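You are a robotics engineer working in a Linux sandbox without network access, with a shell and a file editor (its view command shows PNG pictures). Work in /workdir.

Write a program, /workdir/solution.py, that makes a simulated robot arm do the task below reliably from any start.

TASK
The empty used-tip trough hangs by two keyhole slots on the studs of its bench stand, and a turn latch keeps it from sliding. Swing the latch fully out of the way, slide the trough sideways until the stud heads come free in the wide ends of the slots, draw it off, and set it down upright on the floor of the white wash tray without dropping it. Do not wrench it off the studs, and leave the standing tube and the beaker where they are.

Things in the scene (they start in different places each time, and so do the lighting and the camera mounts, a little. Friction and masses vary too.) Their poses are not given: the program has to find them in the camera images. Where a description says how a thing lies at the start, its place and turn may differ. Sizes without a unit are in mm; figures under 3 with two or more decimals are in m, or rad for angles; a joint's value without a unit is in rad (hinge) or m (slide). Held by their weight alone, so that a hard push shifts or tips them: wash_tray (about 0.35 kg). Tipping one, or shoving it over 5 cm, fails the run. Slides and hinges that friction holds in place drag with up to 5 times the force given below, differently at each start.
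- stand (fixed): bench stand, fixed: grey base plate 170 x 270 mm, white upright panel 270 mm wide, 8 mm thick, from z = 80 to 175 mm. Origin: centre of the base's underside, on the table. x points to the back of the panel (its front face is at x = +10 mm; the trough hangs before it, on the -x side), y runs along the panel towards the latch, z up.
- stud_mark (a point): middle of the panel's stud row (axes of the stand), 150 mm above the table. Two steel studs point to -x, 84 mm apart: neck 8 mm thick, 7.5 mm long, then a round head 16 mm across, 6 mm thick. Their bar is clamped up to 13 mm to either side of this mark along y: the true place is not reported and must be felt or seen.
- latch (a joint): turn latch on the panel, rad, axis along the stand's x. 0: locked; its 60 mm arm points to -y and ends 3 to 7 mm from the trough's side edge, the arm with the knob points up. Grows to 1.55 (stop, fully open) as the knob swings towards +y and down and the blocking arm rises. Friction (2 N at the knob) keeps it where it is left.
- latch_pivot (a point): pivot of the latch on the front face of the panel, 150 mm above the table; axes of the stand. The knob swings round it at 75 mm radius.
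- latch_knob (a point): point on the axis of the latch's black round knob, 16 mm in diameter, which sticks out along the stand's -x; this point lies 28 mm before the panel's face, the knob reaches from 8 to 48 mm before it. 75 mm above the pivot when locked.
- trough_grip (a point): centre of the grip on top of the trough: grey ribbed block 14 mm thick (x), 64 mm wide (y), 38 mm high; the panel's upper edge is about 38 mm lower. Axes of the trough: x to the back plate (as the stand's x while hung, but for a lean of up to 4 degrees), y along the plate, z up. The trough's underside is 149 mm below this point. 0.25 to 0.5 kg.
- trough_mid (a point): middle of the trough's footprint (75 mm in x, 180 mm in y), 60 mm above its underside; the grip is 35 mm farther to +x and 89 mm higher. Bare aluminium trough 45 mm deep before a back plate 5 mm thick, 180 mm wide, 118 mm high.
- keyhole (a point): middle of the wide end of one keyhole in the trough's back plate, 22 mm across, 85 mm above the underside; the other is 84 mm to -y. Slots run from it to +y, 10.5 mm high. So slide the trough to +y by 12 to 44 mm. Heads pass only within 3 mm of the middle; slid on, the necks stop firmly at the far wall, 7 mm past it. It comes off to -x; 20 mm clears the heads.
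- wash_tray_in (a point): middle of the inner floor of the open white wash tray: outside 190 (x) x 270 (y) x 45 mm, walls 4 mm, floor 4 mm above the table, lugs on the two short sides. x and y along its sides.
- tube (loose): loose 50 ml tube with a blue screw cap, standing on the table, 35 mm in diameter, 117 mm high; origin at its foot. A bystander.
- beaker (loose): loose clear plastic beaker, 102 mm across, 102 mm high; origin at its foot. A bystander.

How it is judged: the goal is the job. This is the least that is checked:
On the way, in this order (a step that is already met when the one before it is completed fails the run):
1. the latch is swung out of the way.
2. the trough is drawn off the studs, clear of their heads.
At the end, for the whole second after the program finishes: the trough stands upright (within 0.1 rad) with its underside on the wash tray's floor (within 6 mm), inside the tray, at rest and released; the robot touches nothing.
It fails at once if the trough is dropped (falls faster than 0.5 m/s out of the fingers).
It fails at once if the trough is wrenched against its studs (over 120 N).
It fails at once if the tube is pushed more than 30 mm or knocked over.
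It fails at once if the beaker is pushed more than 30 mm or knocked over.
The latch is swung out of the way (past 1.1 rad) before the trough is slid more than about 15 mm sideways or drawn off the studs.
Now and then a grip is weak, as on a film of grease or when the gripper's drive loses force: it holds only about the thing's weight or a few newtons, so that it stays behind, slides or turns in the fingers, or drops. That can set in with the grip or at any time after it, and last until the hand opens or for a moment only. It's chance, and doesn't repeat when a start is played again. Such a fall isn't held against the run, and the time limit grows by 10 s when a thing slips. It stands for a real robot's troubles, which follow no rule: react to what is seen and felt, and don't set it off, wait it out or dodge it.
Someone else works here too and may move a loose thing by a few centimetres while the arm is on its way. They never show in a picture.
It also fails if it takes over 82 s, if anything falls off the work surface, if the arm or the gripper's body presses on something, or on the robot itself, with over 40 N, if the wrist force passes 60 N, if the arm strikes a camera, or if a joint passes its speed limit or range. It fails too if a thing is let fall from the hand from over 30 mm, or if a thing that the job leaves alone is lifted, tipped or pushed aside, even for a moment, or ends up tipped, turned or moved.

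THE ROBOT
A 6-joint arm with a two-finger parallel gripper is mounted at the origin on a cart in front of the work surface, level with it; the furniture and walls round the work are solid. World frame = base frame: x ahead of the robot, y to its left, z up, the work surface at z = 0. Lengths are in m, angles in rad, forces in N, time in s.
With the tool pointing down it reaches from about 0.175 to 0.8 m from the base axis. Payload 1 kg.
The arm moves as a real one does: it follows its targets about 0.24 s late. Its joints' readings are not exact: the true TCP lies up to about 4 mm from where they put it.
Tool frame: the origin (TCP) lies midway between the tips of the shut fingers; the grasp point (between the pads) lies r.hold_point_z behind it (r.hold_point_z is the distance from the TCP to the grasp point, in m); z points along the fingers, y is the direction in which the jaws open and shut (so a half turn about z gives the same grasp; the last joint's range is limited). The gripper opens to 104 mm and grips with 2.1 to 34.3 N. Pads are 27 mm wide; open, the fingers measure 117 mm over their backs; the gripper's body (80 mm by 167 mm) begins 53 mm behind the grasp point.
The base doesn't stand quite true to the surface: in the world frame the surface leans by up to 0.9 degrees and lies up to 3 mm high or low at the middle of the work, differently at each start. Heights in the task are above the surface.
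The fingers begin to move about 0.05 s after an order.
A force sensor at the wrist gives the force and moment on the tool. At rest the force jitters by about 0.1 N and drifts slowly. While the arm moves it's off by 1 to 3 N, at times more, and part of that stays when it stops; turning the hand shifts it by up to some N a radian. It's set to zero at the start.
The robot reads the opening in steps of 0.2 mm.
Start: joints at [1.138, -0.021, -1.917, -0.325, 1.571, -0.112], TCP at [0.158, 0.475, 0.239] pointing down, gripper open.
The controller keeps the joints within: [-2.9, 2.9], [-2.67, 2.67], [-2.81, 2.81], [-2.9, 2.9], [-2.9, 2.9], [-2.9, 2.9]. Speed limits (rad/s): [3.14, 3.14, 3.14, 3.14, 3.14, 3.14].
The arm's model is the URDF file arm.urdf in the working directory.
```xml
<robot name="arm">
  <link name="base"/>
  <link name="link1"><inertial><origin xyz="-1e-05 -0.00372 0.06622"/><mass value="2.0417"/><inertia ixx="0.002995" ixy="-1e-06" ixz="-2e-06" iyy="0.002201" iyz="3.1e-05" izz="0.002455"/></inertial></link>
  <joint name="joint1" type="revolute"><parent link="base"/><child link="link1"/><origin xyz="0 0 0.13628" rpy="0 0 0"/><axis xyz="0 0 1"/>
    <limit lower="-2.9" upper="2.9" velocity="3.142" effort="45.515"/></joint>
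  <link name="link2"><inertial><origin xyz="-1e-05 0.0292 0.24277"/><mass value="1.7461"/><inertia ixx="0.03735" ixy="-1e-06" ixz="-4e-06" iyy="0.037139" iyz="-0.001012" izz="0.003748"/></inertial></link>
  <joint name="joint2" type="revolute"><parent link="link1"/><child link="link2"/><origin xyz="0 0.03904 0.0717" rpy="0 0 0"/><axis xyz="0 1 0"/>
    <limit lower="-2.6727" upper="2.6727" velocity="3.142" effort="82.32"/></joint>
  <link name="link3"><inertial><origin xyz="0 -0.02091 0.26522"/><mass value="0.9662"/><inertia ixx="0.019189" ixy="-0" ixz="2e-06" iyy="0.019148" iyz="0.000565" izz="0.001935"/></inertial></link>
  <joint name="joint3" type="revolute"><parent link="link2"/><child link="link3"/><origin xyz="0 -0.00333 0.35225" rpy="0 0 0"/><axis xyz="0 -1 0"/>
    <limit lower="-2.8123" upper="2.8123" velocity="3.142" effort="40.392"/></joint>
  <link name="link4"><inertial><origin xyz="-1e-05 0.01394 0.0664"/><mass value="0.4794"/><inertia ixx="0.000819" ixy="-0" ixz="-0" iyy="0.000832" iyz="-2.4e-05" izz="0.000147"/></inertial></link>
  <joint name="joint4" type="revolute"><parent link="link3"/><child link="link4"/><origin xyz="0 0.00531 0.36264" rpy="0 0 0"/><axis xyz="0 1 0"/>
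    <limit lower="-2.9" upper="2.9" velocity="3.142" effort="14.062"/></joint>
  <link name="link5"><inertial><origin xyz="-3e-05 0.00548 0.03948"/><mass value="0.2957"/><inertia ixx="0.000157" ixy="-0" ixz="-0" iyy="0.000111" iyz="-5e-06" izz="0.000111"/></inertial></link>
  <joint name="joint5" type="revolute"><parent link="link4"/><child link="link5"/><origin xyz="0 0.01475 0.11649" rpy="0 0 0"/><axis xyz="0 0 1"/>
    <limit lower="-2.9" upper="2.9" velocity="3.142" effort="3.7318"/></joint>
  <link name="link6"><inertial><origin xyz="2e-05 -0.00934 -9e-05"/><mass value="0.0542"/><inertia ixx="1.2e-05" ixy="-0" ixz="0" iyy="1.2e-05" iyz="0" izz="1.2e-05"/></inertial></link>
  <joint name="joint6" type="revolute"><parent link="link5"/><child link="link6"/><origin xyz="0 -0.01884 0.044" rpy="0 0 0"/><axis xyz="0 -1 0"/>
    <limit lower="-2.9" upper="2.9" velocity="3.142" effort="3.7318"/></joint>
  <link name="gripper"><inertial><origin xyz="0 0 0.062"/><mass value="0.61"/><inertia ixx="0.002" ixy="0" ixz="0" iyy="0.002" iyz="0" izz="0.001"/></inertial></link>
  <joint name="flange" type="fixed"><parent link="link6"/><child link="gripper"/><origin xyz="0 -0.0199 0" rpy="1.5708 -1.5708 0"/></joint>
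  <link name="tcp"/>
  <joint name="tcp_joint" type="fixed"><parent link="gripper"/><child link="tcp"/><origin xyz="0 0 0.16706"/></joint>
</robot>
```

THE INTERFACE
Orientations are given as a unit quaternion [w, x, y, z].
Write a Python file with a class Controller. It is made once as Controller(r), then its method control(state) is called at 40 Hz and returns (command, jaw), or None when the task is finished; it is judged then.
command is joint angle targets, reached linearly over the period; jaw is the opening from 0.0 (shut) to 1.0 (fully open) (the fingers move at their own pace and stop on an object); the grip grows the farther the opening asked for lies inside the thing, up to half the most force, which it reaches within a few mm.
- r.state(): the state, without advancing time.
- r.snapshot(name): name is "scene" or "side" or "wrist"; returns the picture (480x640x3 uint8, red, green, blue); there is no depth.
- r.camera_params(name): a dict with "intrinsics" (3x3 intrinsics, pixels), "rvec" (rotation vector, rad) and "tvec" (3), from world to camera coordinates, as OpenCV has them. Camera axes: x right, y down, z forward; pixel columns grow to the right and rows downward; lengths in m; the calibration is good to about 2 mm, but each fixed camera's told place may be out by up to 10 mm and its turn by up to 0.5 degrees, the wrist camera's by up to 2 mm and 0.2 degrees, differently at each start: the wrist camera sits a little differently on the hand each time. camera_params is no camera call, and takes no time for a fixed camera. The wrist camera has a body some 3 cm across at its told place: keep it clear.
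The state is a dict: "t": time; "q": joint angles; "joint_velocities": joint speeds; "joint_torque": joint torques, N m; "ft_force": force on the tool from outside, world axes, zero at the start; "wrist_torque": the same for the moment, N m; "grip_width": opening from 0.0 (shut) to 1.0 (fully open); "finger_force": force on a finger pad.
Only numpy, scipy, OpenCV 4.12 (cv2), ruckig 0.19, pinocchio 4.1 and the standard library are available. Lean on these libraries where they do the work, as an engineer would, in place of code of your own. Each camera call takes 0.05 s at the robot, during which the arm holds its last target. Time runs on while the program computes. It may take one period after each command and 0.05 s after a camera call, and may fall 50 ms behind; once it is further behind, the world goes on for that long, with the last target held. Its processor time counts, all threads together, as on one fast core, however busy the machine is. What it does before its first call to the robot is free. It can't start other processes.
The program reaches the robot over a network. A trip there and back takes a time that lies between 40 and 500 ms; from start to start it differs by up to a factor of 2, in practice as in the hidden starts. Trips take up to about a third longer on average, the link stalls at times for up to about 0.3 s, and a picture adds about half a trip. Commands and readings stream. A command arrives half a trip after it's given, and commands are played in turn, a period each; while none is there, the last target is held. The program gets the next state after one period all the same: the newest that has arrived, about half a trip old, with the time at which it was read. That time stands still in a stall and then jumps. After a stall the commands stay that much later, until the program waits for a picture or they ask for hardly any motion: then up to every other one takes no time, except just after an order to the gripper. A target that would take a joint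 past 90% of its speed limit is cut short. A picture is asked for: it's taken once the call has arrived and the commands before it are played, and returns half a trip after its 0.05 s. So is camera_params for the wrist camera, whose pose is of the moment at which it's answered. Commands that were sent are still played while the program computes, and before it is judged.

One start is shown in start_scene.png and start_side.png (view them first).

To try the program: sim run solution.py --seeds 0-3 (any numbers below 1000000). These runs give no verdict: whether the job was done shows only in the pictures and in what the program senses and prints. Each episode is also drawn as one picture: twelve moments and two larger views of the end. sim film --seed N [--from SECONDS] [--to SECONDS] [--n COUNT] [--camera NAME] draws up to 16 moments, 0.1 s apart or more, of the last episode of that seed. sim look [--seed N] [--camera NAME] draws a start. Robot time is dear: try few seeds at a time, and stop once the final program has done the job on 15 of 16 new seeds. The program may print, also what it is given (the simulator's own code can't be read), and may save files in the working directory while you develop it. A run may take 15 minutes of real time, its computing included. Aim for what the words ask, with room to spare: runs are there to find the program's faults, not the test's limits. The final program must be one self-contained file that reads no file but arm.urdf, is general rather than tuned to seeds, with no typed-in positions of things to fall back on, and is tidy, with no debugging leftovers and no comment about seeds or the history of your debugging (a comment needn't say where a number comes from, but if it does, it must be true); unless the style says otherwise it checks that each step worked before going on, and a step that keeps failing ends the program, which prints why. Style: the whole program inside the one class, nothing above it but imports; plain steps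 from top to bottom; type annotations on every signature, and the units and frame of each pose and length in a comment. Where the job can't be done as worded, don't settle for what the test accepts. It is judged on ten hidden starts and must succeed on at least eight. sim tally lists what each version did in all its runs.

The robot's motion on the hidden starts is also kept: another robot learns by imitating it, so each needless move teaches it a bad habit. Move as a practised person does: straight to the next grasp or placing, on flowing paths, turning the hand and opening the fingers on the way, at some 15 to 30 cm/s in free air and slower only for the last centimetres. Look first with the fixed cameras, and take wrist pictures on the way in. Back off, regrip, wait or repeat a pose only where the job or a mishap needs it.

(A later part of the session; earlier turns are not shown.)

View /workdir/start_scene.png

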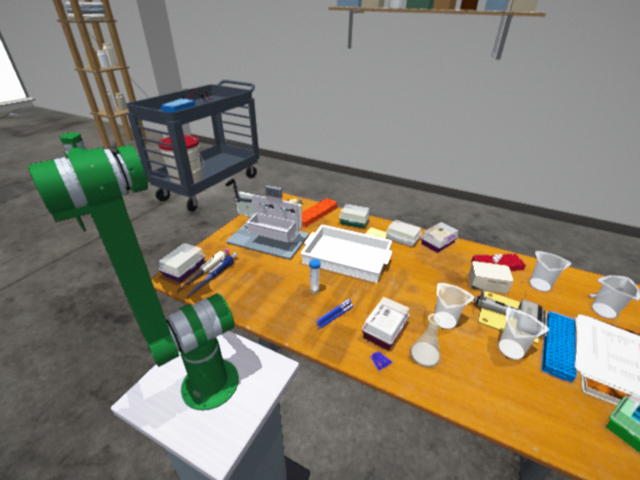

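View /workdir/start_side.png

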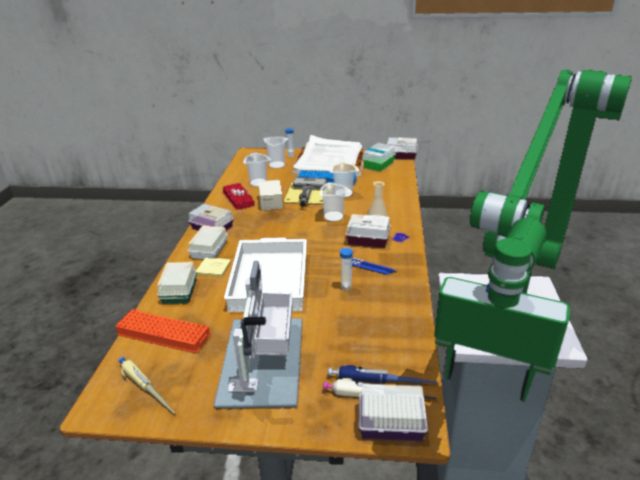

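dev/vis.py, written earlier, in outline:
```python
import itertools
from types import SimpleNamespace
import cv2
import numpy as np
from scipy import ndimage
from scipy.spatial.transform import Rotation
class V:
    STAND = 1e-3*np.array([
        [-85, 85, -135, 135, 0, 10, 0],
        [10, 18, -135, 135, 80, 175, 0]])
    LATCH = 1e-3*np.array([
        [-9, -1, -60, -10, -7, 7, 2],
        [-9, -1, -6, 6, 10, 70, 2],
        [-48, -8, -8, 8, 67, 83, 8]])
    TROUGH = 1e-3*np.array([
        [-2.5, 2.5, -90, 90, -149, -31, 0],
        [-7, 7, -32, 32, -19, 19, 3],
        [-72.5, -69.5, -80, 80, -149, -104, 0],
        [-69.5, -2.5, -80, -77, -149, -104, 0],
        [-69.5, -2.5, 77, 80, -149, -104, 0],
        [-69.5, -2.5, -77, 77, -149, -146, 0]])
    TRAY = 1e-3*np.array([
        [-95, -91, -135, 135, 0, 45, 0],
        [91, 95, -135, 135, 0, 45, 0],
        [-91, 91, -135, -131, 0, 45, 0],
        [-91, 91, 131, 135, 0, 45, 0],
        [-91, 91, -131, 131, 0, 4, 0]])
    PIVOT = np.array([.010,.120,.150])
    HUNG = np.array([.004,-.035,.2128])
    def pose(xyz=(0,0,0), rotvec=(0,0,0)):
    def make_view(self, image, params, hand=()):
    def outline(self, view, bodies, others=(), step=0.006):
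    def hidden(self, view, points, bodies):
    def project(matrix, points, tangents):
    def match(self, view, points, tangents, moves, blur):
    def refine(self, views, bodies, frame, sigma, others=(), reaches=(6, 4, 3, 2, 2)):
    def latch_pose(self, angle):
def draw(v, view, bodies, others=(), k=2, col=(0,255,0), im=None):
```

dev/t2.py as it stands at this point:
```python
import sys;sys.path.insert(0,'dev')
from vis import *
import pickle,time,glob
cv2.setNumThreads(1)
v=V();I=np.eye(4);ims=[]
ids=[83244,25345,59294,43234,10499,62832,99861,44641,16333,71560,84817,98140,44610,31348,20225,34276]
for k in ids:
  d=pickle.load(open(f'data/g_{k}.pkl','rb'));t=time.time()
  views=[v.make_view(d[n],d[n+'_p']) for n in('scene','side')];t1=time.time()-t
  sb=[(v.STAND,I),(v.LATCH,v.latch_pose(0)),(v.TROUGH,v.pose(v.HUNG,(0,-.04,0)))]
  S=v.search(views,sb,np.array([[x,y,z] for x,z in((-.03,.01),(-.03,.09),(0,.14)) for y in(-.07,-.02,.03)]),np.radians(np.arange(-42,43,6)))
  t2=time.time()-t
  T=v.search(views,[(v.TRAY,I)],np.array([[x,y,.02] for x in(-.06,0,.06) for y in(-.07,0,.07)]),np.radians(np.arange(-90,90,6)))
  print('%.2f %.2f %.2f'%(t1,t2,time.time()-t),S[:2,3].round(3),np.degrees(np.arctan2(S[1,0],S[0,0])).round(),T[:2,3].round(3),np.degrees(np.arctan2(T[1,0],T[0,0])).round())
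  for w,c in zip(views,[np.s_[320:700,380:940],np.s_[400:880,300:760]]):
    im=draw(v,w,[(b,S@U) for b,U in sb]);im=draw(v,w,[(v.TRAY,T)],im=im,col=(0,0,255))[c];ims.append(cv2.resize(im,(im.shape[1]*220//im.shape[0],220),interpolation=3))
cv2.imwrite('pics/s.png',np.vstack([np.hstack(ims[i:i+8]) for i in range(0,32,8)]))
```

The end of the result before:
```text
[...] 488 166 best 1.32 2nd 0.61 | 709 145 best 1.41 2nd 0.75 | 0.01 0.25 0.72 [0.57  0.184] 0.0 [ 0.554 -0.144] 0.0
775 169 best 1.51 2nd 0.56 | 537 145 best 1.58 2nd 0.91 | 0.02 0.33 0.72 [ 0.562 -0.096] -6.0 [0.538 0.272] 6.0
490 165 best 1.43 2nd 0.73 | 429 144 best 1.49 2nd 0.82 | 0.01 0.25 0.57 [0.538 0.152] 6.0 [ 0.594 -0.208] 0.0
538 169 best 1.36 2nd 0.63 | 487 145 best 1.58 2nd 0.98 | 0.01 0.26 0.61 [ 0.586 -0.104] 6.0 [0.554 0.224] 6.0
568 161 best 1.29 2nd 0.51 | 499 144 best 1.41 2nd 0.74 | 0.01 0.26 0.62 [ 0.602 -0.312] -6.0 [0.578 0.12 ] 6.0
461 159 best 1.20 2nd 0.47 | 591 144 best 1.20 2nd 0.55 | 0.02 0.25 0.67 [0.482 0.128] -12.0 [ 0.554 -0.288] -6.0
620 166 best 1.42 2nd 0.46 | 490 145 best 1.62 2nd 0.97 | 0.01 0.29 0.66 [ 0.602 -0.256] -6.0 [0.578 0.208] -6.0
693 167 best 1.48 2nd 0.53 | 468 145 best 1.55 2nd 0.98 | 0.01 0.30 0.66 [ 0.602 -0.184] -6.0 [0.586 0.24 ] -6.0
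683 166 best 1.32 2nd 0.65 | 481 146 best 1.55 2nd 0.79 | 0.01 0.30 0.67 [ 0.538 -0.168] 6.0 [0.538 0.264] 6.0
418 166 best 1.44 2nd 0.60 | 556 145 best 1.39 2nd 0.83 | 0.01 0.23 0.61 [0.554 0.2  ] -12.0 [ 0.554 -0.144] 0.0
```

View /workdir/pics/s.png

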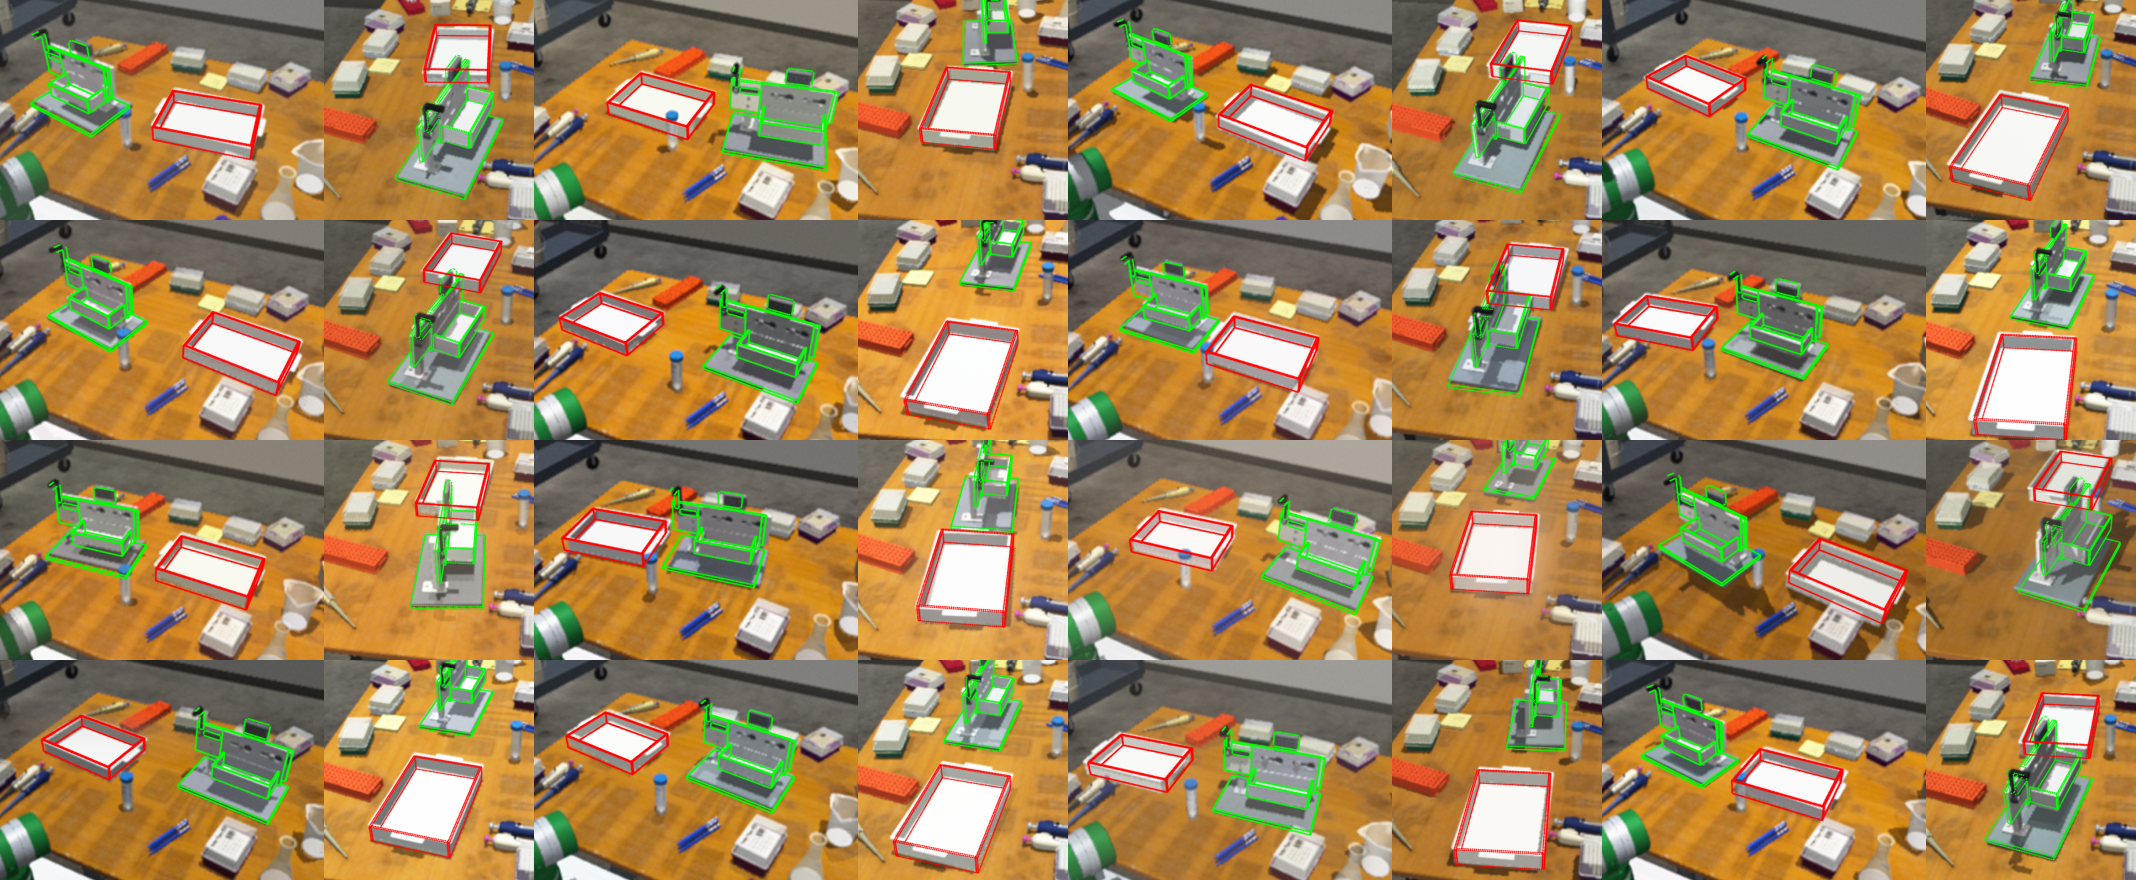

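```bash
cd /workdir; cat > dev/t3.py <<'E'
import sys;sys.path.insert(0,'dev')
from vis import *
import pickle,time,pinocchio as pin
np.set_printoptions(precision=2,suppress=True)
o,l=pickle.load(open('data/survey.pkl','rb'));v=V()
m=pin.buildModelFromUrdf('arm.urdf');D=m.createData()
def hand(st):
    pin.framesForwardKinematics(m,D,st['q']);T=D.oMf[m.getFrameId('tcp')].homogeneous.copy();w=st['grip_width']*52
    return [(1e-3*np.array([[-16,16,w-2,w+11,-30,2,0],[-16,16,-w-11,-w+2,-30,2,0],[-17,17,w-2,w+19,-70,-30,0],[-17,17,-w-19,-w+2,-70,-30,0],[-14,14,-86,86,-140,-63,0]]),T)]
views=[v.make_view(x['wrist'],x['wrist_p'],hand(x['state'])) for x in o]
S,G=pickle.load(open('data/SG.pkl','rb'));I=np.eye(4)
p=dict(bz=10,br=3,pr=1,lx0=-9,lx1=-1,lw=7,kx0=-9,kx1=-1,kw=6,py=120,th=10,gr=3,tf=-72.5,tw=80,wall=3,fl=3,lr=2,hy=90)
def build(p):
    st=1e-3*np.array([[-85,85,-135,135,0,p['bz'],p['br']],[10,18,-135,135,80,175,0]])
    la=1e-3*np.array([[p['lx0'],p['lx1'],-60,-10,-p['lw'],p['lw'],p['lr']],[p['kx0'],p['kx1'],-p['kw'],p['kw'],10,70,p['lr']],[-48,-8,-8,8,67,83,8]])
    f,w,a=p['tf'],p['tw'],p['wall']
    tr=1e-3*np.array([[-2.5,2.5,-90,90,-149,-31,0],[-7,7,-32,32,-19,19,p['gr']],[f,f+a,-w,w,-149,-104,0],[f+a,-2.5,-w,a-w,-149,-104,0],[f+a,-2.5,w-a,w,-149,-104,0],[f+a,-2.5,a-w,w-a,-149,-149+p['fl'],0]])
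    return [(st,I),(la,v.pose((.01,p['py']*1e-3,.15),(-p['th']*1e-3,0,0)))],tr
Ss=[S]*6;Gs=[G]*6
def sc(p,tro):
    sb,tr=build(p);t=0
    for w,S,G in zip(views,Ss,Gs):
        a,b=[(x,S@T) for x,T in sb],[(tr,G)]
        if tro:a,b=b,a
        P,T=v.outline(w,a,b,.003);uv,n=v.project(w.matrix,P,T)
        ln=cv2.remap(w.tone,np.float32(uv[:,None]+np.array([-.6,.6])[:,None]*n[:,None]),None,1);g=np.linalg.norm(ln[:,0]-ln[:,1],axis=1)
        t+=np.sqrt(g).mean()
    return t
for it in range(3):
    sb,tr=build(p)
    for i,w in enumerate(views):
        Ss[i],s=v.refine([w],sb,Ss[i],[.02,.02,.02,.02,.02,.1],[(tr,Gs[i])]);Gs[i],g=v.refine([w],[(tr,I)],Gs[i],[.02,.02,.02,.05,.05,.05],[(b,Ss[i]@T) for b,T in sb])
        sh=lambda T:(T[:3,3]*1e3,np.degrees(Rotation.from_matrix(T[:3,:3]).as_rotvec()))
        if it!=1:print(sh(np.linalg.inv(S)@Ss[i]),round(s,2),sh(np.linalg.inv(Ss[i])@Gs[i]),round(g,2))
    for k in p:
        if k in('pr','hy'):continue
        c=p[k]+np.arange(-2,2.1,.5)*(8 if k=='th' else 1);c=c[c>0.4] if k in('br','gr','lr','wall','fl') else c
        p[k]=float(c[np.argmax([sc({**p,k:x},k in('gr','tf','tw','wall','fl')) for x in c])])
    print(p)
E
python3 dev/t3.py
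```

```text
(array([-0.58,  0.1 ,  0.33]), array([-0.23, -0.47, -0.08])) 0.79 (array([  3.87, -36.98, 211.58]), array([ 0.22, -2.04,  0.22])) 0.54
(array([ 2.95, -0.28, -2.16]), array([ 0.03, -0.38, -0.16])) 0.89 (array([  6.47, -38.2 , 210.09]), array([ 0.42, -0.62,  0.45])) 0.49
(array([ 3.57,  1.19, -1.13]), array([ 0.09, -1.38, -0.36])) 0.72 (array([  4.82, -36.31, 212.93]), array([-0.21, -1.55,  0.7 ])) 0.58
(array([ 0.17, -0.06,  2.36]), array([ 0.34, -0.08, -0.03])) 0.82 (array([  1.77, -32.74, 217.57]), array([-0.52, -2.61,  0.39])) 0.42
(array([ 0.05, -0.34,  2.28]), array([ 0.46, -0.03,  0.02])) 0.81 (array([  2.26, -35.49, 209.16]), array([-0.52, -2.47, -0.07])) 0.76
(array([-0.47,  0.15,  2.45]), array([0.12, 0.26, 0.02])) 0.74 (array([  1.16, -37.15, 210.59]), array([ 0.14, -2.91, -0.13])) 0.62
{'bz': 10.5, 'br': 2.5, 'pr': 1, 'lx0': -10.5, 'lx1': -1.0, 'lw': 6.5, 'kx0': -9.5, 'kx1': -0.5, 'kw': 6.0, 'py': 120.0, 'th': 14.0, 'gr': 5.0, 'tf': -72.0, 'tw': 80.0, 'wall': 3.0, 'fl': 1.5, 'lr': 2.5, 'hy': 90}
{'bz': 10.5, 'br': 2.5, 'pr': 1, 'lx0': -10.5, 'lx1': -0.5, 'lw': 6.5, 'kx0': -10.0, 'kx1': -0.5, 'kw': 6.0, 'py': 120.0, 'th': 14.0, 'gr': 5.0, 'tf': -71.5, 'tw': 80.0, 'wall': 2.5, 'fl': 0.5, 'lr': 2.5, 'hy': 90}
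(array([-0.4 ,  0.18,  0.34]), array([-0.16, -0.53, -0.06])) 0.8 (array([  2.83, -35.73, 212.72]), array([-0.3 , -1.62, -0.26])) 0.61
(array([ 3.53, -0.26, -2.23]), array([ 0.08, -0.53, -0.1 ])) 0.89 (array([  1.92, -37.03, 213.98]), array([ 0.17, -1.34,  0.15])) 0.57
(array([ 3.08,  0.95, -1.05]), array([ 0.09, -1.27, -0.3 ])) 0.78 (array([  4.51, -36.26, 212.64]), array([-0.11, -1.5 ,  0.86])) 0.6
(array([ 0.19, -0.1 ,  1.42]), array([ 0.41, -0.07, -0.02])) 0.84 (array([ -1.35, -26.37, 233.03]), array([-1.2 , -4.07,  0.32])) 0.57
(array([ 0.08, -0.39,  1.33]), array([ 0.52, -0.05,  0.07])) 0.83 (array([  2.12, -34.28, 213.44]), array([-0.76, -2.42, -0.09])) 0.71
(array([-0.47,  0.25,  1.74]), array([0.2 , 0.21, 0.03])) 0.75 (array([  1.51, -37.09, 211.51]), array([ 0.11, -2.51, -0.1 ])) 0.72
{'bz': 10.5, 'br': 2.0, 'pr': 1, 'lx0': -10.5, 'lx1': -0.5, 'lw': 6.5, 'kx0': -10.0, 'kx1': -0.5, 'kw': 6.0, 'py': 120.0, 'th': 18.0, 'gr': 5.0, 'tf': -71.5, 'tw': 80.0, 'wall': 2.5, 'fl': 0.5, 'lr': 2.5, 'hy': 90}
```

```bash
cd /workdir; cat > solution.py <<'E'
import itertools
from collections.abc import Callable, Generator, Sequence
from types import SimpleNamespace
from typing import Any

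import cv2
import numpy as np
import pinocchio as pin
from scipy import interpolate, ndimage
from scipy.spatial.transform import Rotation


class Controller:
    """Opens the latch, unhooks the trough and stands it in the wash tray."""

    Body = tuple[np.ndarray, np.ndarray]
    Steps = Generator[None, None, Any]

    PERIOD = 0.025
    ARM_LAG = 0.14
    FREE_SPEED = 0.26

    STAND = 1e-3 * np.array([[-85, 85, -135, 135, 0, 10, 2.5], [10, 18, -135, 135, 80, 175, 0]])
    LATCH = 1e-3 * np.array([[-10.5, -0.5, -60, -10, -6.5, 6.5, 2.5], [-10, -0.5, -6, 6, 10, 70, 2.5],
                             [-48, -8, -8, 8, 67, 83, 8]])
    TROUGH = 1e-3 * np.array([[-2.5, 2.5, -90, 90, -85, 33, 0], [-7, 7, -32, 32, 45, 83, 4.5],
                              [-72, -69.5, -80, 80, -85, -40, 0], [-69.5, -2.5, -80, -77.5, -85, -40, 0],
                              [-69.5, -2.5, 77.5, 80, -85, -40, 0]])
    TRAY = 1e-3 * np.array([[-95, -91, -135, 135, 0, 45, 0], [91, 95, -135, 135, 0, 45, 0],
                            [-91, 91, -135, -131, 0, 45, 0], [-91, 91, 131, 135, 0, 45, 0],
                            [-91, 91, -131, 131, 0, 4, 0]])
    PIVOT = np.array([0.010, 0.120, 0.150])
    STUD_MARK = np.array([0.010, -0.035, 0.150])
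    KEYHOLE_Y = -0.028
    GRIP_Z = 0.064
    UNDERSIDE = np.array([-0.035, 0.0, -0.085])
    DOWN = np.array([[0.0, 1, 0, 0], [1, 0, 0, 0], [0, 0, -1, 0], [0, 0, 0, 1]])
    FULL_OPENING = 0.104
    READY_JAW = 0.5

    def __init__(self, r: Any) -> None:
        cv2.setNumThreads(1)
        self.r = r
        self.model = pin.buildModelFromUrdf("arm.urdf")
        self.data = self.model.createData()
        self.tcp_id = self.model.getFrameId("tcp")
        self.wrist_params = r.camera_params("wrist")
        self.state = r.state()
        self.q = np.array(self.state["q"])
        self.command = self.q.copy()
        self.jaw = 1.0
        self.target = self.forward(self.q)
        self.mount = self.pose(self.wrist_params["tvec"], self.wrist_params["rvec"]) @ self.target
        self.latch_angle = 0.0
        self.steps = self.job()

    def control(self, state: dict) -> tuple[np.ndarray, float] | None:
        self.state = state
        try:
            next(self.steps)
        except StopIteration:
            return None
        except RuntimeError as reason:
            print(f"Giving up: {reason}")
            return None
        return self.command, self.jaw

    def note(self, *a): pass

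    # ---- job
    def job(self) -> Steps:
        self.survey()
        yield from self.look_at_stand()
        yield from self.open_latch()
        yield from self.grip()
        yield from self.unhook()
        yield from self.carry()
        yield from self.set_down()

    def survey(self) -> None:
        views = [self.fixed_view("scene"), self.fixed_view("side")]
        core = np.array([[x, y, z] for x, z in ((-0.03, 0.01), (-0.03, 0.09), (0, 0.14)) for y in (-0.07, -0.02, 0.03)])
        self.stand = self.search(views, [*self.stand_parts(), (self.TROUGH, self.hung())], core, np.arange(-0.7, 0.71, 0.1))
        core = np.array([[x, y, 0.02] for x in (-0.06, 0, 0.06) for y in (-0.07, 0, 0.07)])
        self.tray = self.search(views, [(self.TRAY, np.eye(4))], core, np.arange(-1.5, 1.6, 0.1))

    def look_at_stand(self) -> Steps:
        look = self.stand @ self.hand((-0.105, 0.065, 0.26), back=0.6)
        yield from self.glide([look], self.FREE_SPEED)
        view = yield from self.wrist_view()
        whole = [*self.stand_parts(), (self.TROUGH, self.hung())]
        rough = self.align(view, whole, self.stand, (0.028, 0.028, 0.008), 0.08)
        self.stand, support = self.refine(view, whole, rough, (0.01, 0.01, 0.01, 0.01, 0.01, 0.05))
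        self.see_hanging(view)
        self.stud_y = self.find_studs(view)
        self.note('look', view, support, self.stud_y)

    def see_hanging(self, view):
        self.trough = self.stand @ self.hung()
        self.stand, s1 = self.refine(view, self.stand_parts(), self.stand, (0.005, 0.005, 0.005, 0.01, 0.01, 0.02), [(self.TROUGH, self.trough)])
        self.trough, s2 = self.refine(view, [(self.TROUGH, np.eye(4))], self.stand @ self.hung(), (3e-4, 3e-3, 2e-4, 1e-3, 0.02, 2e-3), self.placed(self.stand_parts(), self.stand))
        self.note('hang', view, s1, s2)

    def at_knob(self, angle: float, gap: float = 0.0) -> np.ndarray:
        lean = 0.55 * max(angle, 0.0)
        knob = self.PIVOT + [-0.031, 0.075 * np.sin(angle), 0.075 * np.cos(angle)]
        return self.stand @ self.hand(knob, lean=lean) @ self.pose((-0.0215 - gap, 0, 0.014))

    def open_latch(self) -> Steps:
        self.jaw = 0.0
        rest = self.force()
        arc = [self.at_knob(a) for a in np.linspace(0, 1.58, 14)]
        path = [self.stand @ self.hand((-0.03, 0.078, 0.222)), self.at_knob(0, 0.01), *arc]
        self.note('latch')
        yield from self.glide(path, [0.2, 0.12] + [0.09] * 13 + [0.025], lambda: np.linalg.norm(self.force() - rest) > 28)
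        yield from self.settle()
        self.note('latch end')
        up = self.at_knob(1.55, 0.008) @ self.pose((0, 0, -0.045))
        path = [up, self.stand @ self.hand((-0.01, 0.15, 0.275), lean=0.3), self.stand @ self.hand((0.004, 0.035, 0.27))]
        yield from self.glide(path, self.FREE_SPEED, jaw=(0.55, self.READY_JAW))
        view = yield from self.wrist_view()
        self.latch_angle = 1.55
        whole = [*self.stand_parts(), (self.TROUGH, self.hung())]
        self.stand = self.align(view, whole, self.stand, (0.006, 0.006, 0.004), 0.0, 0.002)
        self.see_hanging(view)
        self.latch_angle = self.find_latch(view)
        self.note('latch angle', None, self.latch_angle)

    def grip(self) -> Steps:
        seen = np.linalg.inv(self.stand) @ self.trough
        self.upright = self.stand @ self.pose((0.006, seen[1, 3], seen[2, 3]))
        grasp = self.upright @ self.hand((0, 0, self.GRIP_Z - 0.0155))
        yield from self.glide([grasp @ self.pose((0.01, 0, -0.035)), grasp], [0.2, 0.1])
        yield from self.settle()
        self.rest = self.force()
        self.note('close')
        for jaw in np.linspace(0.3, 0.0, 12):
            self.jaw = jaw
            yield
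        yield from self.wait(0.2)
        self.held = np.linalg.inv(grasp) @ self.upright
        view = yield from self.wrist_view()
        self.see_held(view)

    def see_held(self, view):
        tcp = self.forward(self.state["q"])
        self.trough, s = self.refine(view, [(self.TROUGH, np.eye(4))], tcp @ self.held, (2e-3, 5e-3, 3e-3, 0.03, 0.02, 0.01), self.placed(self.stand_parts(), self.stand))
        self.note('held', view, s, self.vector(np.linalg.inv(tcp @ self.held) @ self.trough))

    def unhook(self) -> Steps:
        hand = np.linalg.inv(self.held)
        free = self.stand @ self.pose((0.006, self.stud_y - self.KEYHOLE_Y, 0.150))
        lifted = self.upright @ self.pose((0, 0.002, 0.0012))
        self.note('slide')
        yield from self.glide([lifted @ hand, free @ hand], 0.04, lambda: np.linalg.norm(self.force() - self.rest) > 25)
        view = yield from self.wrist_view()
        self.see_held(view)
        self.note('pull')
        yield from self.glide([free @ self.pose((-0.012, 0, 0)) @ hand, free @ self.pose((-0.025, 0, 0)) @ hand], [0.025, 0.06], lambda: np.linalg.norm(self.force() - self.rest) > 15)

    def carry(self) -> Steps:
        self.note('carry')
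        hand = np.linalg.inv(self.held)
        now = self.target @ self.held
        over = self.tray @ self.pose(-self.UNDERSIDE + [0, 0, 0.10])
        high = 0.20 - self.UNDERSIDE[2]
        a, b = now @ self.pose((-0.02, 0, 0)), over.copy()
        a[2, 3] = b[2, 3] = high
        yield from self.glide([now @ self.pose((-0.02, 0, 0.01)) @ hand, a @ hand, b @ hand, over @ hand], self.FREE_SPEED)
        view = yield from self.wrist_view()
        self.see_held(view)
        others = [(self.TROUGH, self.trough), *self.placed(self.stand_parts(), self.stand)]
        parts = [(self.TRAY, np.eye(4))]
        rough = self.align(view, parts, self.tray, (0.06, 0.06, 0.006), 0.12, 0.006, others)
        self.tray, s = self.refine(view, parts, rough, (0.01, 0.01, 0.01, 0.01, 0.01, 0.05), others)
        self.note('tray', view, s)

    def set_down(self) -> Steps:
        hand = np.linalg.inv(self.held)
        at = lambda h: self.tray @ self.pose(-self.UNDERSIDE + [0, 0, 0.004 + h]) @ hand
        rest = self.force()
        self.note('lower')
        yield from self.glide([at(0.04), at(0.012), at(0.008), at(-0.008)], [0.2, 0.15, 0.04, 0.02], lambda: self.force()[2] - rest[2] > 5)
        yield from self.settle()
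        self.note('release')
        self.jaw = self.READY_JAW
        yield from self.wait(0.4)
        yield from self.glide([self.target @ self.pose((0, 0, -0.08))], 0.2)
        view = yield from self.wrist_view()
        self.note('end', view)

    # ---- motion
    def glide(self, poses: Sequence[np.ndarray], speeds: float | Sequence[float],
              stop: Callable[[], bool] | None = None, jaw: tuple[float, float] | None = None) -> Steps:
        start = self.target
        points = np.array([np.r_[p[:3, 3], pin.log3(start[:3, :3].T @ p[:3, :3])] for p in (start, *poses)])
        degree, spans = min(2, len(poses)), max(1, len(poses) - 1)
        knots = np.r_[np.zeros(degree), np.linspace(0, 1, spans + 1), np.ones(degree)]
        u = np.linspace(0, 1, 400)
        curve = interpolate.BSpline(knots, points, degree)(u)
        weights = [1, 1, 1, 0.15, 0.15, 0.15]
        step = np.linalg.norm(np.diff(curve, axis=0) * weights, axis=1) + 1e-9
        length = np.r_[0, np.cumsum(step)]
        limit = np.interp(u, np.linspace(0, 1, len(poses)), np.broadcast_to(speeds, len(poses))) ** 2
        heading = np.diff(curve, axis=0) * weights / step[:, None]
        bend = np.linalg.norm(np.diff(heading, axis=0), axis=1) / step[1:]
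        limit[1:-1] = np.minimum(limit[1:-1], 1.0 / (bend + 1e-6))
        limit[[0, -1]] = 0
        gain = 2 * 0.7 * length
        limit = np.minimum(np.minimum.accumulate(limit - gain) + gain, np.minimum.accumulate((limit + gain)[::-1])[::-1] - gain)
        speed = np.sqrt(np.maximum(limit, 1e-10))
        times = np.r_[0, np.cumsum(2 * step / (speed[1:] + speed[:-1]))]
        along = np.interp(np.arange(-0.1, times[-1] + 0.15, self.PERIOD), times, length)
        along = ndimage.uniform_filter1d(along, 9, mode="nearest")
        for s, point in zip(along, interpolate.make_interp_spline(length, curve, 1)(along)):
            if stop is not None and stop():
                self.q = np.array(self.state["q"])
                self.command, self.target = self.q.copy(), self.forward(self.q)
                return False
            if jaw is not None and s >= jaw[0] * length[-1]:
                self.jaw = jaw[1]
            target = np.eye(4)
            target[:3, :3], target[:3, 3] = start[:3, :3] @ pin.exp3(point[3:]), point[:3]
            q = self.inverse(target, self.q)
            self.command = q + (q - self.q) * self.ARM_LAG / self.PERIOD
            self.q, self.target = q, target
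            yield
        self.command = self.q
        return True

    def wait(self, seconds: float) -> Steps:
        for _ in range(round(seconds / self.PERIOD)):
            yield

    def settle(self) -> Steps:
        for _ in range(30):
            yield
            if np.abs(self.state["q"] - self.q).max() < 0.004 and np.abs(self.state["joint_velocities"]).max() < 0.03:
                return

    def force(self) -> np.ndarray:
        return np.array(self.state["ft_force"])

    def forward(self, q: np.ndarray) -> np.ndarray:
        pin.framesForwardKinematics(self.model, self.data, np.asarray(q))
        return self.data.oMf[self.tcp_id].homogeneous.copy()

    def inverse(self, target: np.ndarray, q: np.ndarray) -> np.ndarray:
        for _ in range(20):
            error = pin.log6(np.linalg.inv(self.forward(q)) @ target).vector
            if np.abs(error).max() < 1e-6 and np.all(np.abs(q) < self.model.upperPositionLimit - 0.03):
                return q
            q = q + np.linalg.solve(pin.computeFrameJacobian(self.model, self.data, q, self.tcp_id), error)
        raise RuntimeError("the next pose is out of the arm's reach")

    # ---- geometry
    @staticmethod
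    def pose(xyz: Any = (0, 0, 0), rotvec: Any = (0, 0, 0)) -> np.ndarray:
        xyz, rotvec = np.array(xyz, float), np.array(rotvec, float)
        out = np.zeros(np.broadcast_shapes(xyz.shape, rotvec.shape)[:-1] + (4, 4))
        out[..., :3, :3] = Rotation.from_rotvec(rotvec).as_matrix()
        out[..., :3, 3] = xyz
        out[..., 3, 3] = 1
        return out

    @staticmethod
    def vector(pose):
        return np.r_[pose[:3, 3], pin.log3(pose[:3, :3])]

    def hand(self, xyz: Any, back: float = 0.0, lean: float = 0.0) -> np.ndarray:
        return self.pose(xyz, (-lean, -back, 0)) @ self.DOWN

    def hung(self) -> np.ndarray:
        return self.pose(self.STUD_MARK + [-0.005, 0, -0.00125], (0, -0.036, 0))

    def stand_parts(self) -> list[Body]:
        return [(self.STAND, np.eye(4)), (self.LATCH, self.pose(self.PIVOT, (-self.latch_angle, 0, 0)))]

    @staticmethod
    def placed(parts: Sequence[Body], frame: np.ndarray) -> list[Body]:
        return [(boxes, frame @ pose) for boxes, pose in parts]

    # ---- vision
    def fixed_view(self, name: str) -> SimpleNamespace:
        params = self.r.camera_params(name)
        return self.make_view(self.r.snapshot(name), params["intrinsics"], self.pose(params["tvec"], params["rvec"]), [])

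    def wrist_view(self) -> Steps:
        yield from self.settle()
        image = self.r.snapshot("wrist")
        self.state = self.r.state()
        tcp, w = self.forward(self.state["q"]), self.state["grip_width"] * self.FULL_OPENING / 2 * 1e3
        hand = 1e-3 * np.array([[-15, 15, w - 1, w + 10, -30, 2, 0], [-15, 15, -w - 10, 1 - w, -30, 2, 0],
                                [-16, 16, w - 1, w + 18, -70, -30, 0], [-16, 16, -w - 18, 1 - w, -70, -30, 0],
                                [-14, 14, -86, 86, -140, -63, 0]])
        return self.make_view(image, self.wrist_params["intrinsics"], self.mount @ np.linalg.inv(tcp), [(hand, tcp)])

    @staticmethod
    def make_view(image: np.ndarray, intrinsics: np.ndarray, extrinsic: np.ndarray, hand: list[Body]) -> SimpleNamespace:
        rgb = cv2.GaussianBlur(image.astype(np.float32), (0, 0), 0.8)
        tone = np.log(rgb + 25)
        gx = cv2.Sobel(tone, cv2.CV_32F, 1, 0, scale=1 / 8)
        gy = cv2.Sobel(tone, cv2.CV_32F, 0, 1, scale=1 / 8)
        mean = np.full((1, 3), 1 / 3, np.float32)
        xx, xy, yy = (cv2.transform(a * b, mean) for a, b in ((gx, gx), (gx, gy), (gy, gy)))
        field = cv2.merge([xx - yy, 2 * xy]) / (xx + yy + 0.03 ** 2)[..., None]
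        red, green, blue = cv2.split(rgb)
        top = np.maximum(np.maximum(red, green), blue)
        grey = np.float32(top - np.minimum(np.minimum(red, green), blue) < 0.33 * (top + 20))
        return SimpleNamespace(matrix=intrinsics @ extrinsic[:3], eye=np.linalg.inv(extrinsic)[:3, 3],
                               tone=tone, field=field, grey=grey, hand=hand)

    def outline(self, view: SimpleNamespace, bodies: Sequence[Body], others: Sequence[Body], spacing: float) -> tuple[np.ndarray, np.ndarray]:
        points, tangents, owners = [], [], []
        for index, (box, pose) in enumerate((box, pose) for boxes, pose in bodies for box in boxes):
            eye = pose[:3, :3].T @ (view.eye - pose[:3, 3])
            radius = box[6]
            span = box[:6].reshape(3, 2) + [radius, -radius]
            for a, i, j in itertools.product(range(3), (0, 1), (0, 1)):
                b, c = (a + 1) % 3, (a + 2) % 3
                count = int((span[a, 1] - span[a, 0]) / spacing)
                facing = int((eye[b] - span[b, i]) * (2 * i - 1) > 0) + int((eye[c] - span[c, j]) * (2 * j - 1) > 0)
                if count < 1 or facing == 0 or (radius and facing == 2):
                    continue
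                side = np.array([span[c, j] - eye[c], eye[b] - span[b, i]])
                side *= radius * np.sign(side @ [2 * i - 1, 2 * j - 1]) / np.hypot(*side)
                edge = np.empty((count, 3))
                edge[:, a] = span[a, 0] + (np.arange(count) + 0.5) / count * (span[a, 1] - span[a, 0])
                edge[:, b], edge[:, c] = span[b, i] + side[0], span[c, j] + side[1]
                points.append(edge @ pose[:3, :3].T + pose[:3, 3])
                tangents += [pose[:3, a]] * count
                owners += [index] * count
        points, tangents = np.vstack(points), np.array(tangents)
        hidden = self.hidden(view, points, [*bodies, *others, *view.hand])
        hidden[np.arange(len(points)), owners] = False
        pixels, _ = self.project(view.matrix, points, tangents)
        keep = ~hidden.any(1) & (pixels > 4).all(1) & (pixels < [635, 475]).all(1)
        return points[keep], tangents[keep]

    @staticmethod
    def hidden(view: SimpleNamespace, points: np.ndarray, bodies: Sequence[Body]) -> np.ndarray:
        hits = []
        for boxes, pose in bodies:
            eye = pose[:3, :3].T @ (view.eye - pose[:3, 3])
            rays = ((points - view.eye) @ pose[:3, :3] + 1e-12)[:, None]
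            low, high = (boxes[:, 0:6:2] + 2e-4 - eye) / rays, (boxes[:, 1:6:2] - 2e-4 - eye) / rays
            enter, leave = np.minimum(low, high).max(2), np.maximum(low, high).min(2)
            hits.append((enter < leave) & (enter < 1) & (leave > 0))
        return np.hstack(hits)

    @staticmethod
    def project(matrix: np.ndarray, points: np.ndarray, tangents: np.ndarray) -> tuple[np.ndarray, np.ndarray]:
        linear = np.swapaxes(matrix[..., :3], -1, -2)
        p, t = points @ linear + matrix[..., None, :, 3], tangents @ linear
        pixels = p[..., :2] / p[..., 2:]
        along = t[..., :2] - pixels * t[..., 2:]
        along /= np.hypot(along[..., :1], along[..., 1:]) + 1e-9
        return pixels, along[..., ::-1] * np.float32([-1, 1])

    def match(self, view: SimpleNamespace, points: np.ndarray, tangents: np.ndarray, moves: np.ndarray, blur: float) -> np.ndarray:
        pixels, n = self.project(np.float32(view.matrix @ moves), np.float32(points), np.float32(tangents))
        seen = cv2.remap(cv2.GaussianBlur(view.field, (0, 0), blur), pixels, None, cv2.INTER_LINEAR)
        return (seen[..., 0] * (n[..., 0] ** 2 - n[..., 1] ** 2) + seen[..., 1] * 2 * n[..., 0] * n[..., 1]).mean(1)

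    def search(self, views: Sequence[SimpleNamespace], parts: Sequence[Body], core: np.ndarray, yaws: np.ndarray) -> np.ndarray:
        places = np.stack(np.meshgrid(np.arange(0.25, 0.8, 0.008), np.arange(-0.6, 0.6, 0.008), 0.0), -1)[:, :, 0]
        likely = np.ones(places.shape[:2], bool)
        for view in views:
            pixels, _ = self.project(view.matrix, places.reshape(-1, 1, 3) + core, np.ones((1, 3)))
            grey = cv2.remap(view.grey, np.float32(pixels), None, cv2.INTER_NEAREST)
            likely &= ndimage.binary_dilation(grey.mean(1).reshape(likely.shape) > 0.85)
        middle = places[likely].mean(0)
        scores = np.zeros((len(views), len(yaws), *likely.shape))
        for (i, view), (j, yaw) in itertools.product(enumerate(views), enumerate(yaws)):
            points, tangents = self.outline(view, self.placed(parts, self.pose(middle, (0, 0, yaw))), [], 0.02)
            scores[i, j][likely] = self.match(view, points, tangents, self.pose(places[likely] - middle), 1.0)
        total = ndimage.maximum_filter(scores, (1, 1, 5, 5)).sum(0) + 0.3 * scores.sum(0)
        j, a, b = np.unravel_index(total.argmax(), total.shape)
        return self.pose(places[a, b], (0, 0, yaws[j]))

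    def align(self, view, parts, frame, shift, turn, step=0.004, others=()):
        points, tangents = self.outline(view, self.placed(parts, frame), others, 0.015)
        axes = [np.arange(-r, r + 1e-6, step) for r in shift] + [np.arange(-turn, turn + 1e-6, 10 * step)]
        grid = np.stack(np.meshgrid(*axes), -1).reshape(-1, 4)
        frames = frame @ self.pose(grid[:, :3], grid[:, 3:] * [0, 0, 1])
        return frames[self.match(view, points, tangents, frames @ np.linalg.inv(frame), 500 * step).argmax()]

    def refine(self, view, parts, frame, doubt, others=()):
        points, tangents = self.outline(view, self.placed(parts, frame), others, 0.004)
        points, tangents = (points - frame[:3, 3]) @ frame[:3, :3], tangents @ frame[:3, :3]
        change, stiffness = np.zeros(6), np.power(doubt, -2.0)
        for reach in (6, 4, 3, 2, 2):
            matrix = view.matrix @ frame @ self.pose(change[:3], change[3:])
            pixels, normals = self.project(matrix, points, tangents)
            gaps, strength = self.nearest_edges(view, pixels, normals, reach)
            slope = normals @ matrix[:2, :3] - (normals * pixels).sum(1)[:, None] * matrix[2, :3]
            slope /= (points @ matrix[2, :3] + matrix[2, 3])[:, None]
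            jacobian, step = np.hstack([slope, np.cross(points, slope)]), np.zeros(6)
            for _ in range(4):
                weighted = jacobian.T * 0.1 * strength / (1 + ((gaps - jacobian @ step) / (0.35 * reach)) ** 2)
                step = np.linalg.solve(weighted @ jacobian + np.diag(stiffness), weighted @ gaps - stiffness * change)
            change += step
        return frame @ self.pose(change[:3], change[3:]), float(np.mean(strength * (np.abs(gaps - jacobian @ step) < 1.2)))

    @staticmethod
    def nearest_edges(view, pixels, normals, reach):
        offsets = np.arange(-reach - 1, reach + 1.01, 0.5)
        samples = np.float32(pixels[:, None] + offsets[:, None] * normals[:, None])
        profile = cv2.remap(view.tone, samples, None, cv2.INTER_LINEAR, borderMode=cv2.BORDER_REPLICATE)
        slope = np.linalg.norm(profile[:, 2:] - profile[:, :-2], axis=2)
        left, mid, right, offsets = slope[:, :-2], slope[:, 1:-1], slope[:, 2:], offsets[2:-2]
        strength = ((mid >= left) & (mid > right)) * mid ** 2 / (mid ** 2 + 0.05 ** 2)
        best = np.arange(len(pixels)), (strength * np.exp(-(offsets / reach) ** 2)).argmax(1)
        fraction = (right[best] - left[best]) / (2 * mid[best] - left[best] - right[best] + 1e-9)
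        return offsets[best[1]] + 0.25 * np.clip(fraction, -1, 1), strength[best]

    def find_studs(self, view: SimpleNamespace) -> float:
        a = np.linspace(0, 2 * np.pi, 40, endpoint=False)
        ring, tangents = np.c_[0 * a, np.cos(a), np.sin(a)], np.c_[0 * a, -np.sin(a), np.cos(a)]
        points = np.vstack([self.STUD_MARK + [-0.0125, y, 0] + 0.0078 * ring for y in (-0.042, 0.042)])
        shifts = np.arange(-0.016, 0.016, 0.00025)
        scores = self.match(view, points, np.vstack([tangents] * 2), self.stand @ self.pose(np.outer(shifts, [0, 1, 0])), 0.7)
        self.note('studscore', None, scores[::4].round(2))
        return self.STUD_MARK[1] + shifts[scores.argmax()]

    def find_latch(self, view: SimpleNamespace) -> float:
        angles, scores = np.arange(0, 1.62, 0.04), []
        for angle in angles:
            latch = (self.LATCH, self.stand @ self.pose(self.PIVOT, (-angle, 0, 0)))
            points, tangents = self.outline(view, [latch], [], 0.002)
            scores.append(self.match(view, points, tangents, np.eye(4)[None], 1.0)[0])
        self.note('latchscore', None, np.round(scores, 2))
        return float(angles[np.argmax(scores)])
E
cat > dev/tail.py <<'E'

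import pickle, os, time, copy
_Base = Controller
class Controller(_Base):
    def __init__(s, r):
        s.log=[]; s.notes=[]; s.img=None
        class R:
            def __getattr__(_, k): return getattr(r,k)
            def snapshot(_, n):
                s.img=r.snapshot(n); s.notes.append(dict(name='snap '+n,t=r.state()['t'],img=s.img,state=r.state(),cam=r.camera_params(n) if n!='wrist' else None)); return s.img
        super().__init__(R())
    def note(s, name, view=None, *a):
        np.set_printoptions(precision=4,suppress=True,linewidth=220)
        d=dict(name=name,t=s.state['t'],i=len(s.log),a=a,latch=s.latch_angle)
        for k in('stand','trough','tray','held','stud_y'): d[k]=copy.deepcopy(getattr(s,k,None))
        if view is not None: d.update(img=s.img,matrix=view.matrix,eye=view.eye,hand=view.hand)
        s.notes.append(d)
        print('%.2f'%s.state['t'],name,*[round(x,4) if isinstance(x,float) else x for x in a])
    def control(s, st):
        try: out=super().control(st)
        except Exception:
            import traceback; traceback.print_exc(); print(traceback.format_exc()); out=None
        s.log.append((st,s.target.copy(),s.jaw))
        if out is None:
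            k=len(os.listdir('/workdir/runs')); pickle.dump((s.log,s.notes,s.mount,s.wrist_params),open('/workdir/runs/r%03d.pkl'%k,'wb')); print('saved',k)
        return out
E
cat > dev/run.sh <<'E'
cd /workdir; mkdir -p runs; cat solution.py dev/tail.py $2 > dev/dbg.py; sim run dev/dbg.py --seeds $1
E
cat > dev/show.py <<'E'
import sys,pickle,numpy as np,cv2
sys.path.insert(0,'/workdir')
from types import SimpleNamespace as N
import pinocchio as pin
from solution import Controller as C
c=C.__new__(C);c.model=pin.buildModelFromUrdf('arm.urdf');c.data=c.model.createData();c.tcp_id=c.model.getFrameId('tcp');c.latch_angle=0
np.set_printoptions(precision=1,suppress=True,linewidth=200)
def load(k): return pickle.load(open('/workdir/runs/r%03d.pkl'%int(k),'rb'))
def over(n,k=1.5):
    v=N(matrix=n['matrix'],eye=n['eye'],hand=n['hand']);c.latch_angle=n['latch']
    im=cv2.convertScaleAbs(cv2.resize(n['img'][...,::-1],None,fx=k,fy=k,interpolation=2),alpha=1.3)
    B=[c.placed(c.stand_parts(),n['stand']),[(c.TROUGH,n['trough'])],[(c.TRAY,n['tray'])]]
    dot=lambda u,col:cv2.circle(im,tuple(np.round(((u+.5)*k-.5)*8).astype(int)),7,col,-1,cv2.LINE_AA,3)
    for i,col in enumerate([(0,255,0),(0,0,255),(255,0,0)]):
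        if B[i][0][1] is None: continue
        p,t=c.outline(v,B[i],sum([b for j,b in enumerate(B) if j!=i and b[0][1] is not None],[]),.005)
        for u in c.project(v.matrix,p,t)[0]: dot(u,col)
    if n['stud_y'] is not None and n['name']=='look':
        a=np.linspace(0,6.28,14)
        for y in(-.042,.042):
            for u in c.project(v.matrix@n['stand'],np.c_[0*a-.0025,n['stud_y']+y+.008*np.cos(a),.15+.008*np.sin(a)],np.ones((1,3)))[0]: dot(u,(0,255,255))
    cv2.putText(im,n['name']+' %.1f'%n['t'],(5,20),0,.7,(0,255,255),2)
    return im
def grid(ims,w):
    ims=ims+[ims[0]*0]*(-len(ims)%w);cv2.imwrite('pics/s.png',np.vstack([np.hstack(ims[i:i+w]) for i in range(0,len(ims),w)]))
if __name__=='__main__':
    log,notes,*_=load(sys.argv[2])
    if sys.argv[1]=='pic':
        ns=[n for n in notes if 'matrix' in n and (len(sys.argv)<4 or n['name'] in sys.argv[3:])]
        grid([over(n,1.0 if len(ns)>4 else 1.5) for n in ns],3 if len(ns)>4 else 2)
    else:
        t0,t1,st=float(sys.argv[3]),float(sys.argv[4]),int(sys.argv[5])
        S=np.linalg.inv([n for n in notes if n.get('stand') is not None][-1]['stand'])
        for s,T,j in log[::st]:
            if t0<=s['t']<=t1: print('%.2f'%s['t'],(S@T)[:3,3]*1e3,(S@c.forward(s['q']))[:3,3]*1e3,'F',S[:3,:3]@s['ft_force'],'M',S[:3,:3]@s['wrist_torque']*100,'%.2f %.1f %.1f'%(j,s['grip_width']*104,s['finger_force']))
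E
bash dev/run.sh 0
```

```text
seed 0: ran (22.52 s, 0.86 s of it while the program computed)
  peaks (forces smoothed over 0.04 s; joint_speed as a share of its limit): {'wrist_N': 14.03, 'joint_speed': 0.42}
  printed:
    3.20 hang 0.775 0.5373
    3.20 studscore [-0.03  0.    0.03  0.05  0.07  0.09  0.08  0.11  0.16  0.16  0.12  0.06 -0.01 -0.01  0.02  0.04  0.06  0.08  0.1   0.13  0.17  0.2   0.22  0.28  0.35  0.32  0.18  0.08  0.04  0.02 -0.01 -0.06]
    3.20 look 0.5214 -0.0267
    3.20 latch
    7.53 latch end
    9.56 hang 0.7754 0.6029
    9.56 latchscore [ 0.08 -0.07 -0.06 -0.03 -0.02  0.02 -0.04  0.01  0.06  0.11  0.14  0.16  0.17  0.18  0.19  0.21  0.22  0.22  0.22  0.24  0.24  0.25  0.25  0.25  0.24  0.23  0.23  0.22  0.2   0.18  0.17  0.13  0.11  0.12  0.14  0.18
      0.18  0.18  0.37  0.29  0.13]
    9.56 latch angle 1.52
    10.93 close
    11.63 held 0.5956 [ 0.0002 -0.0024  0.0005  0.0041  0.0008 -0.0019]
    11.63 slide
    13.43 held 0.6002 [-0.0002 -0.0022  0.0005  0.0064  0.0081 -0.0011]
    13.43 pull
    14.38 carry
    17.59 held 0.6078 [ 0.0003 -0.0021 -0.0003  0.0025 -0.0032 -0.0004]
    17.59 tray 0.3788
    17.59 lower
    19.56 release
    21.19 end
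    saved 0
seed 0 drawn, picture: /workdir/pics/film_18_0.png
1 run
```

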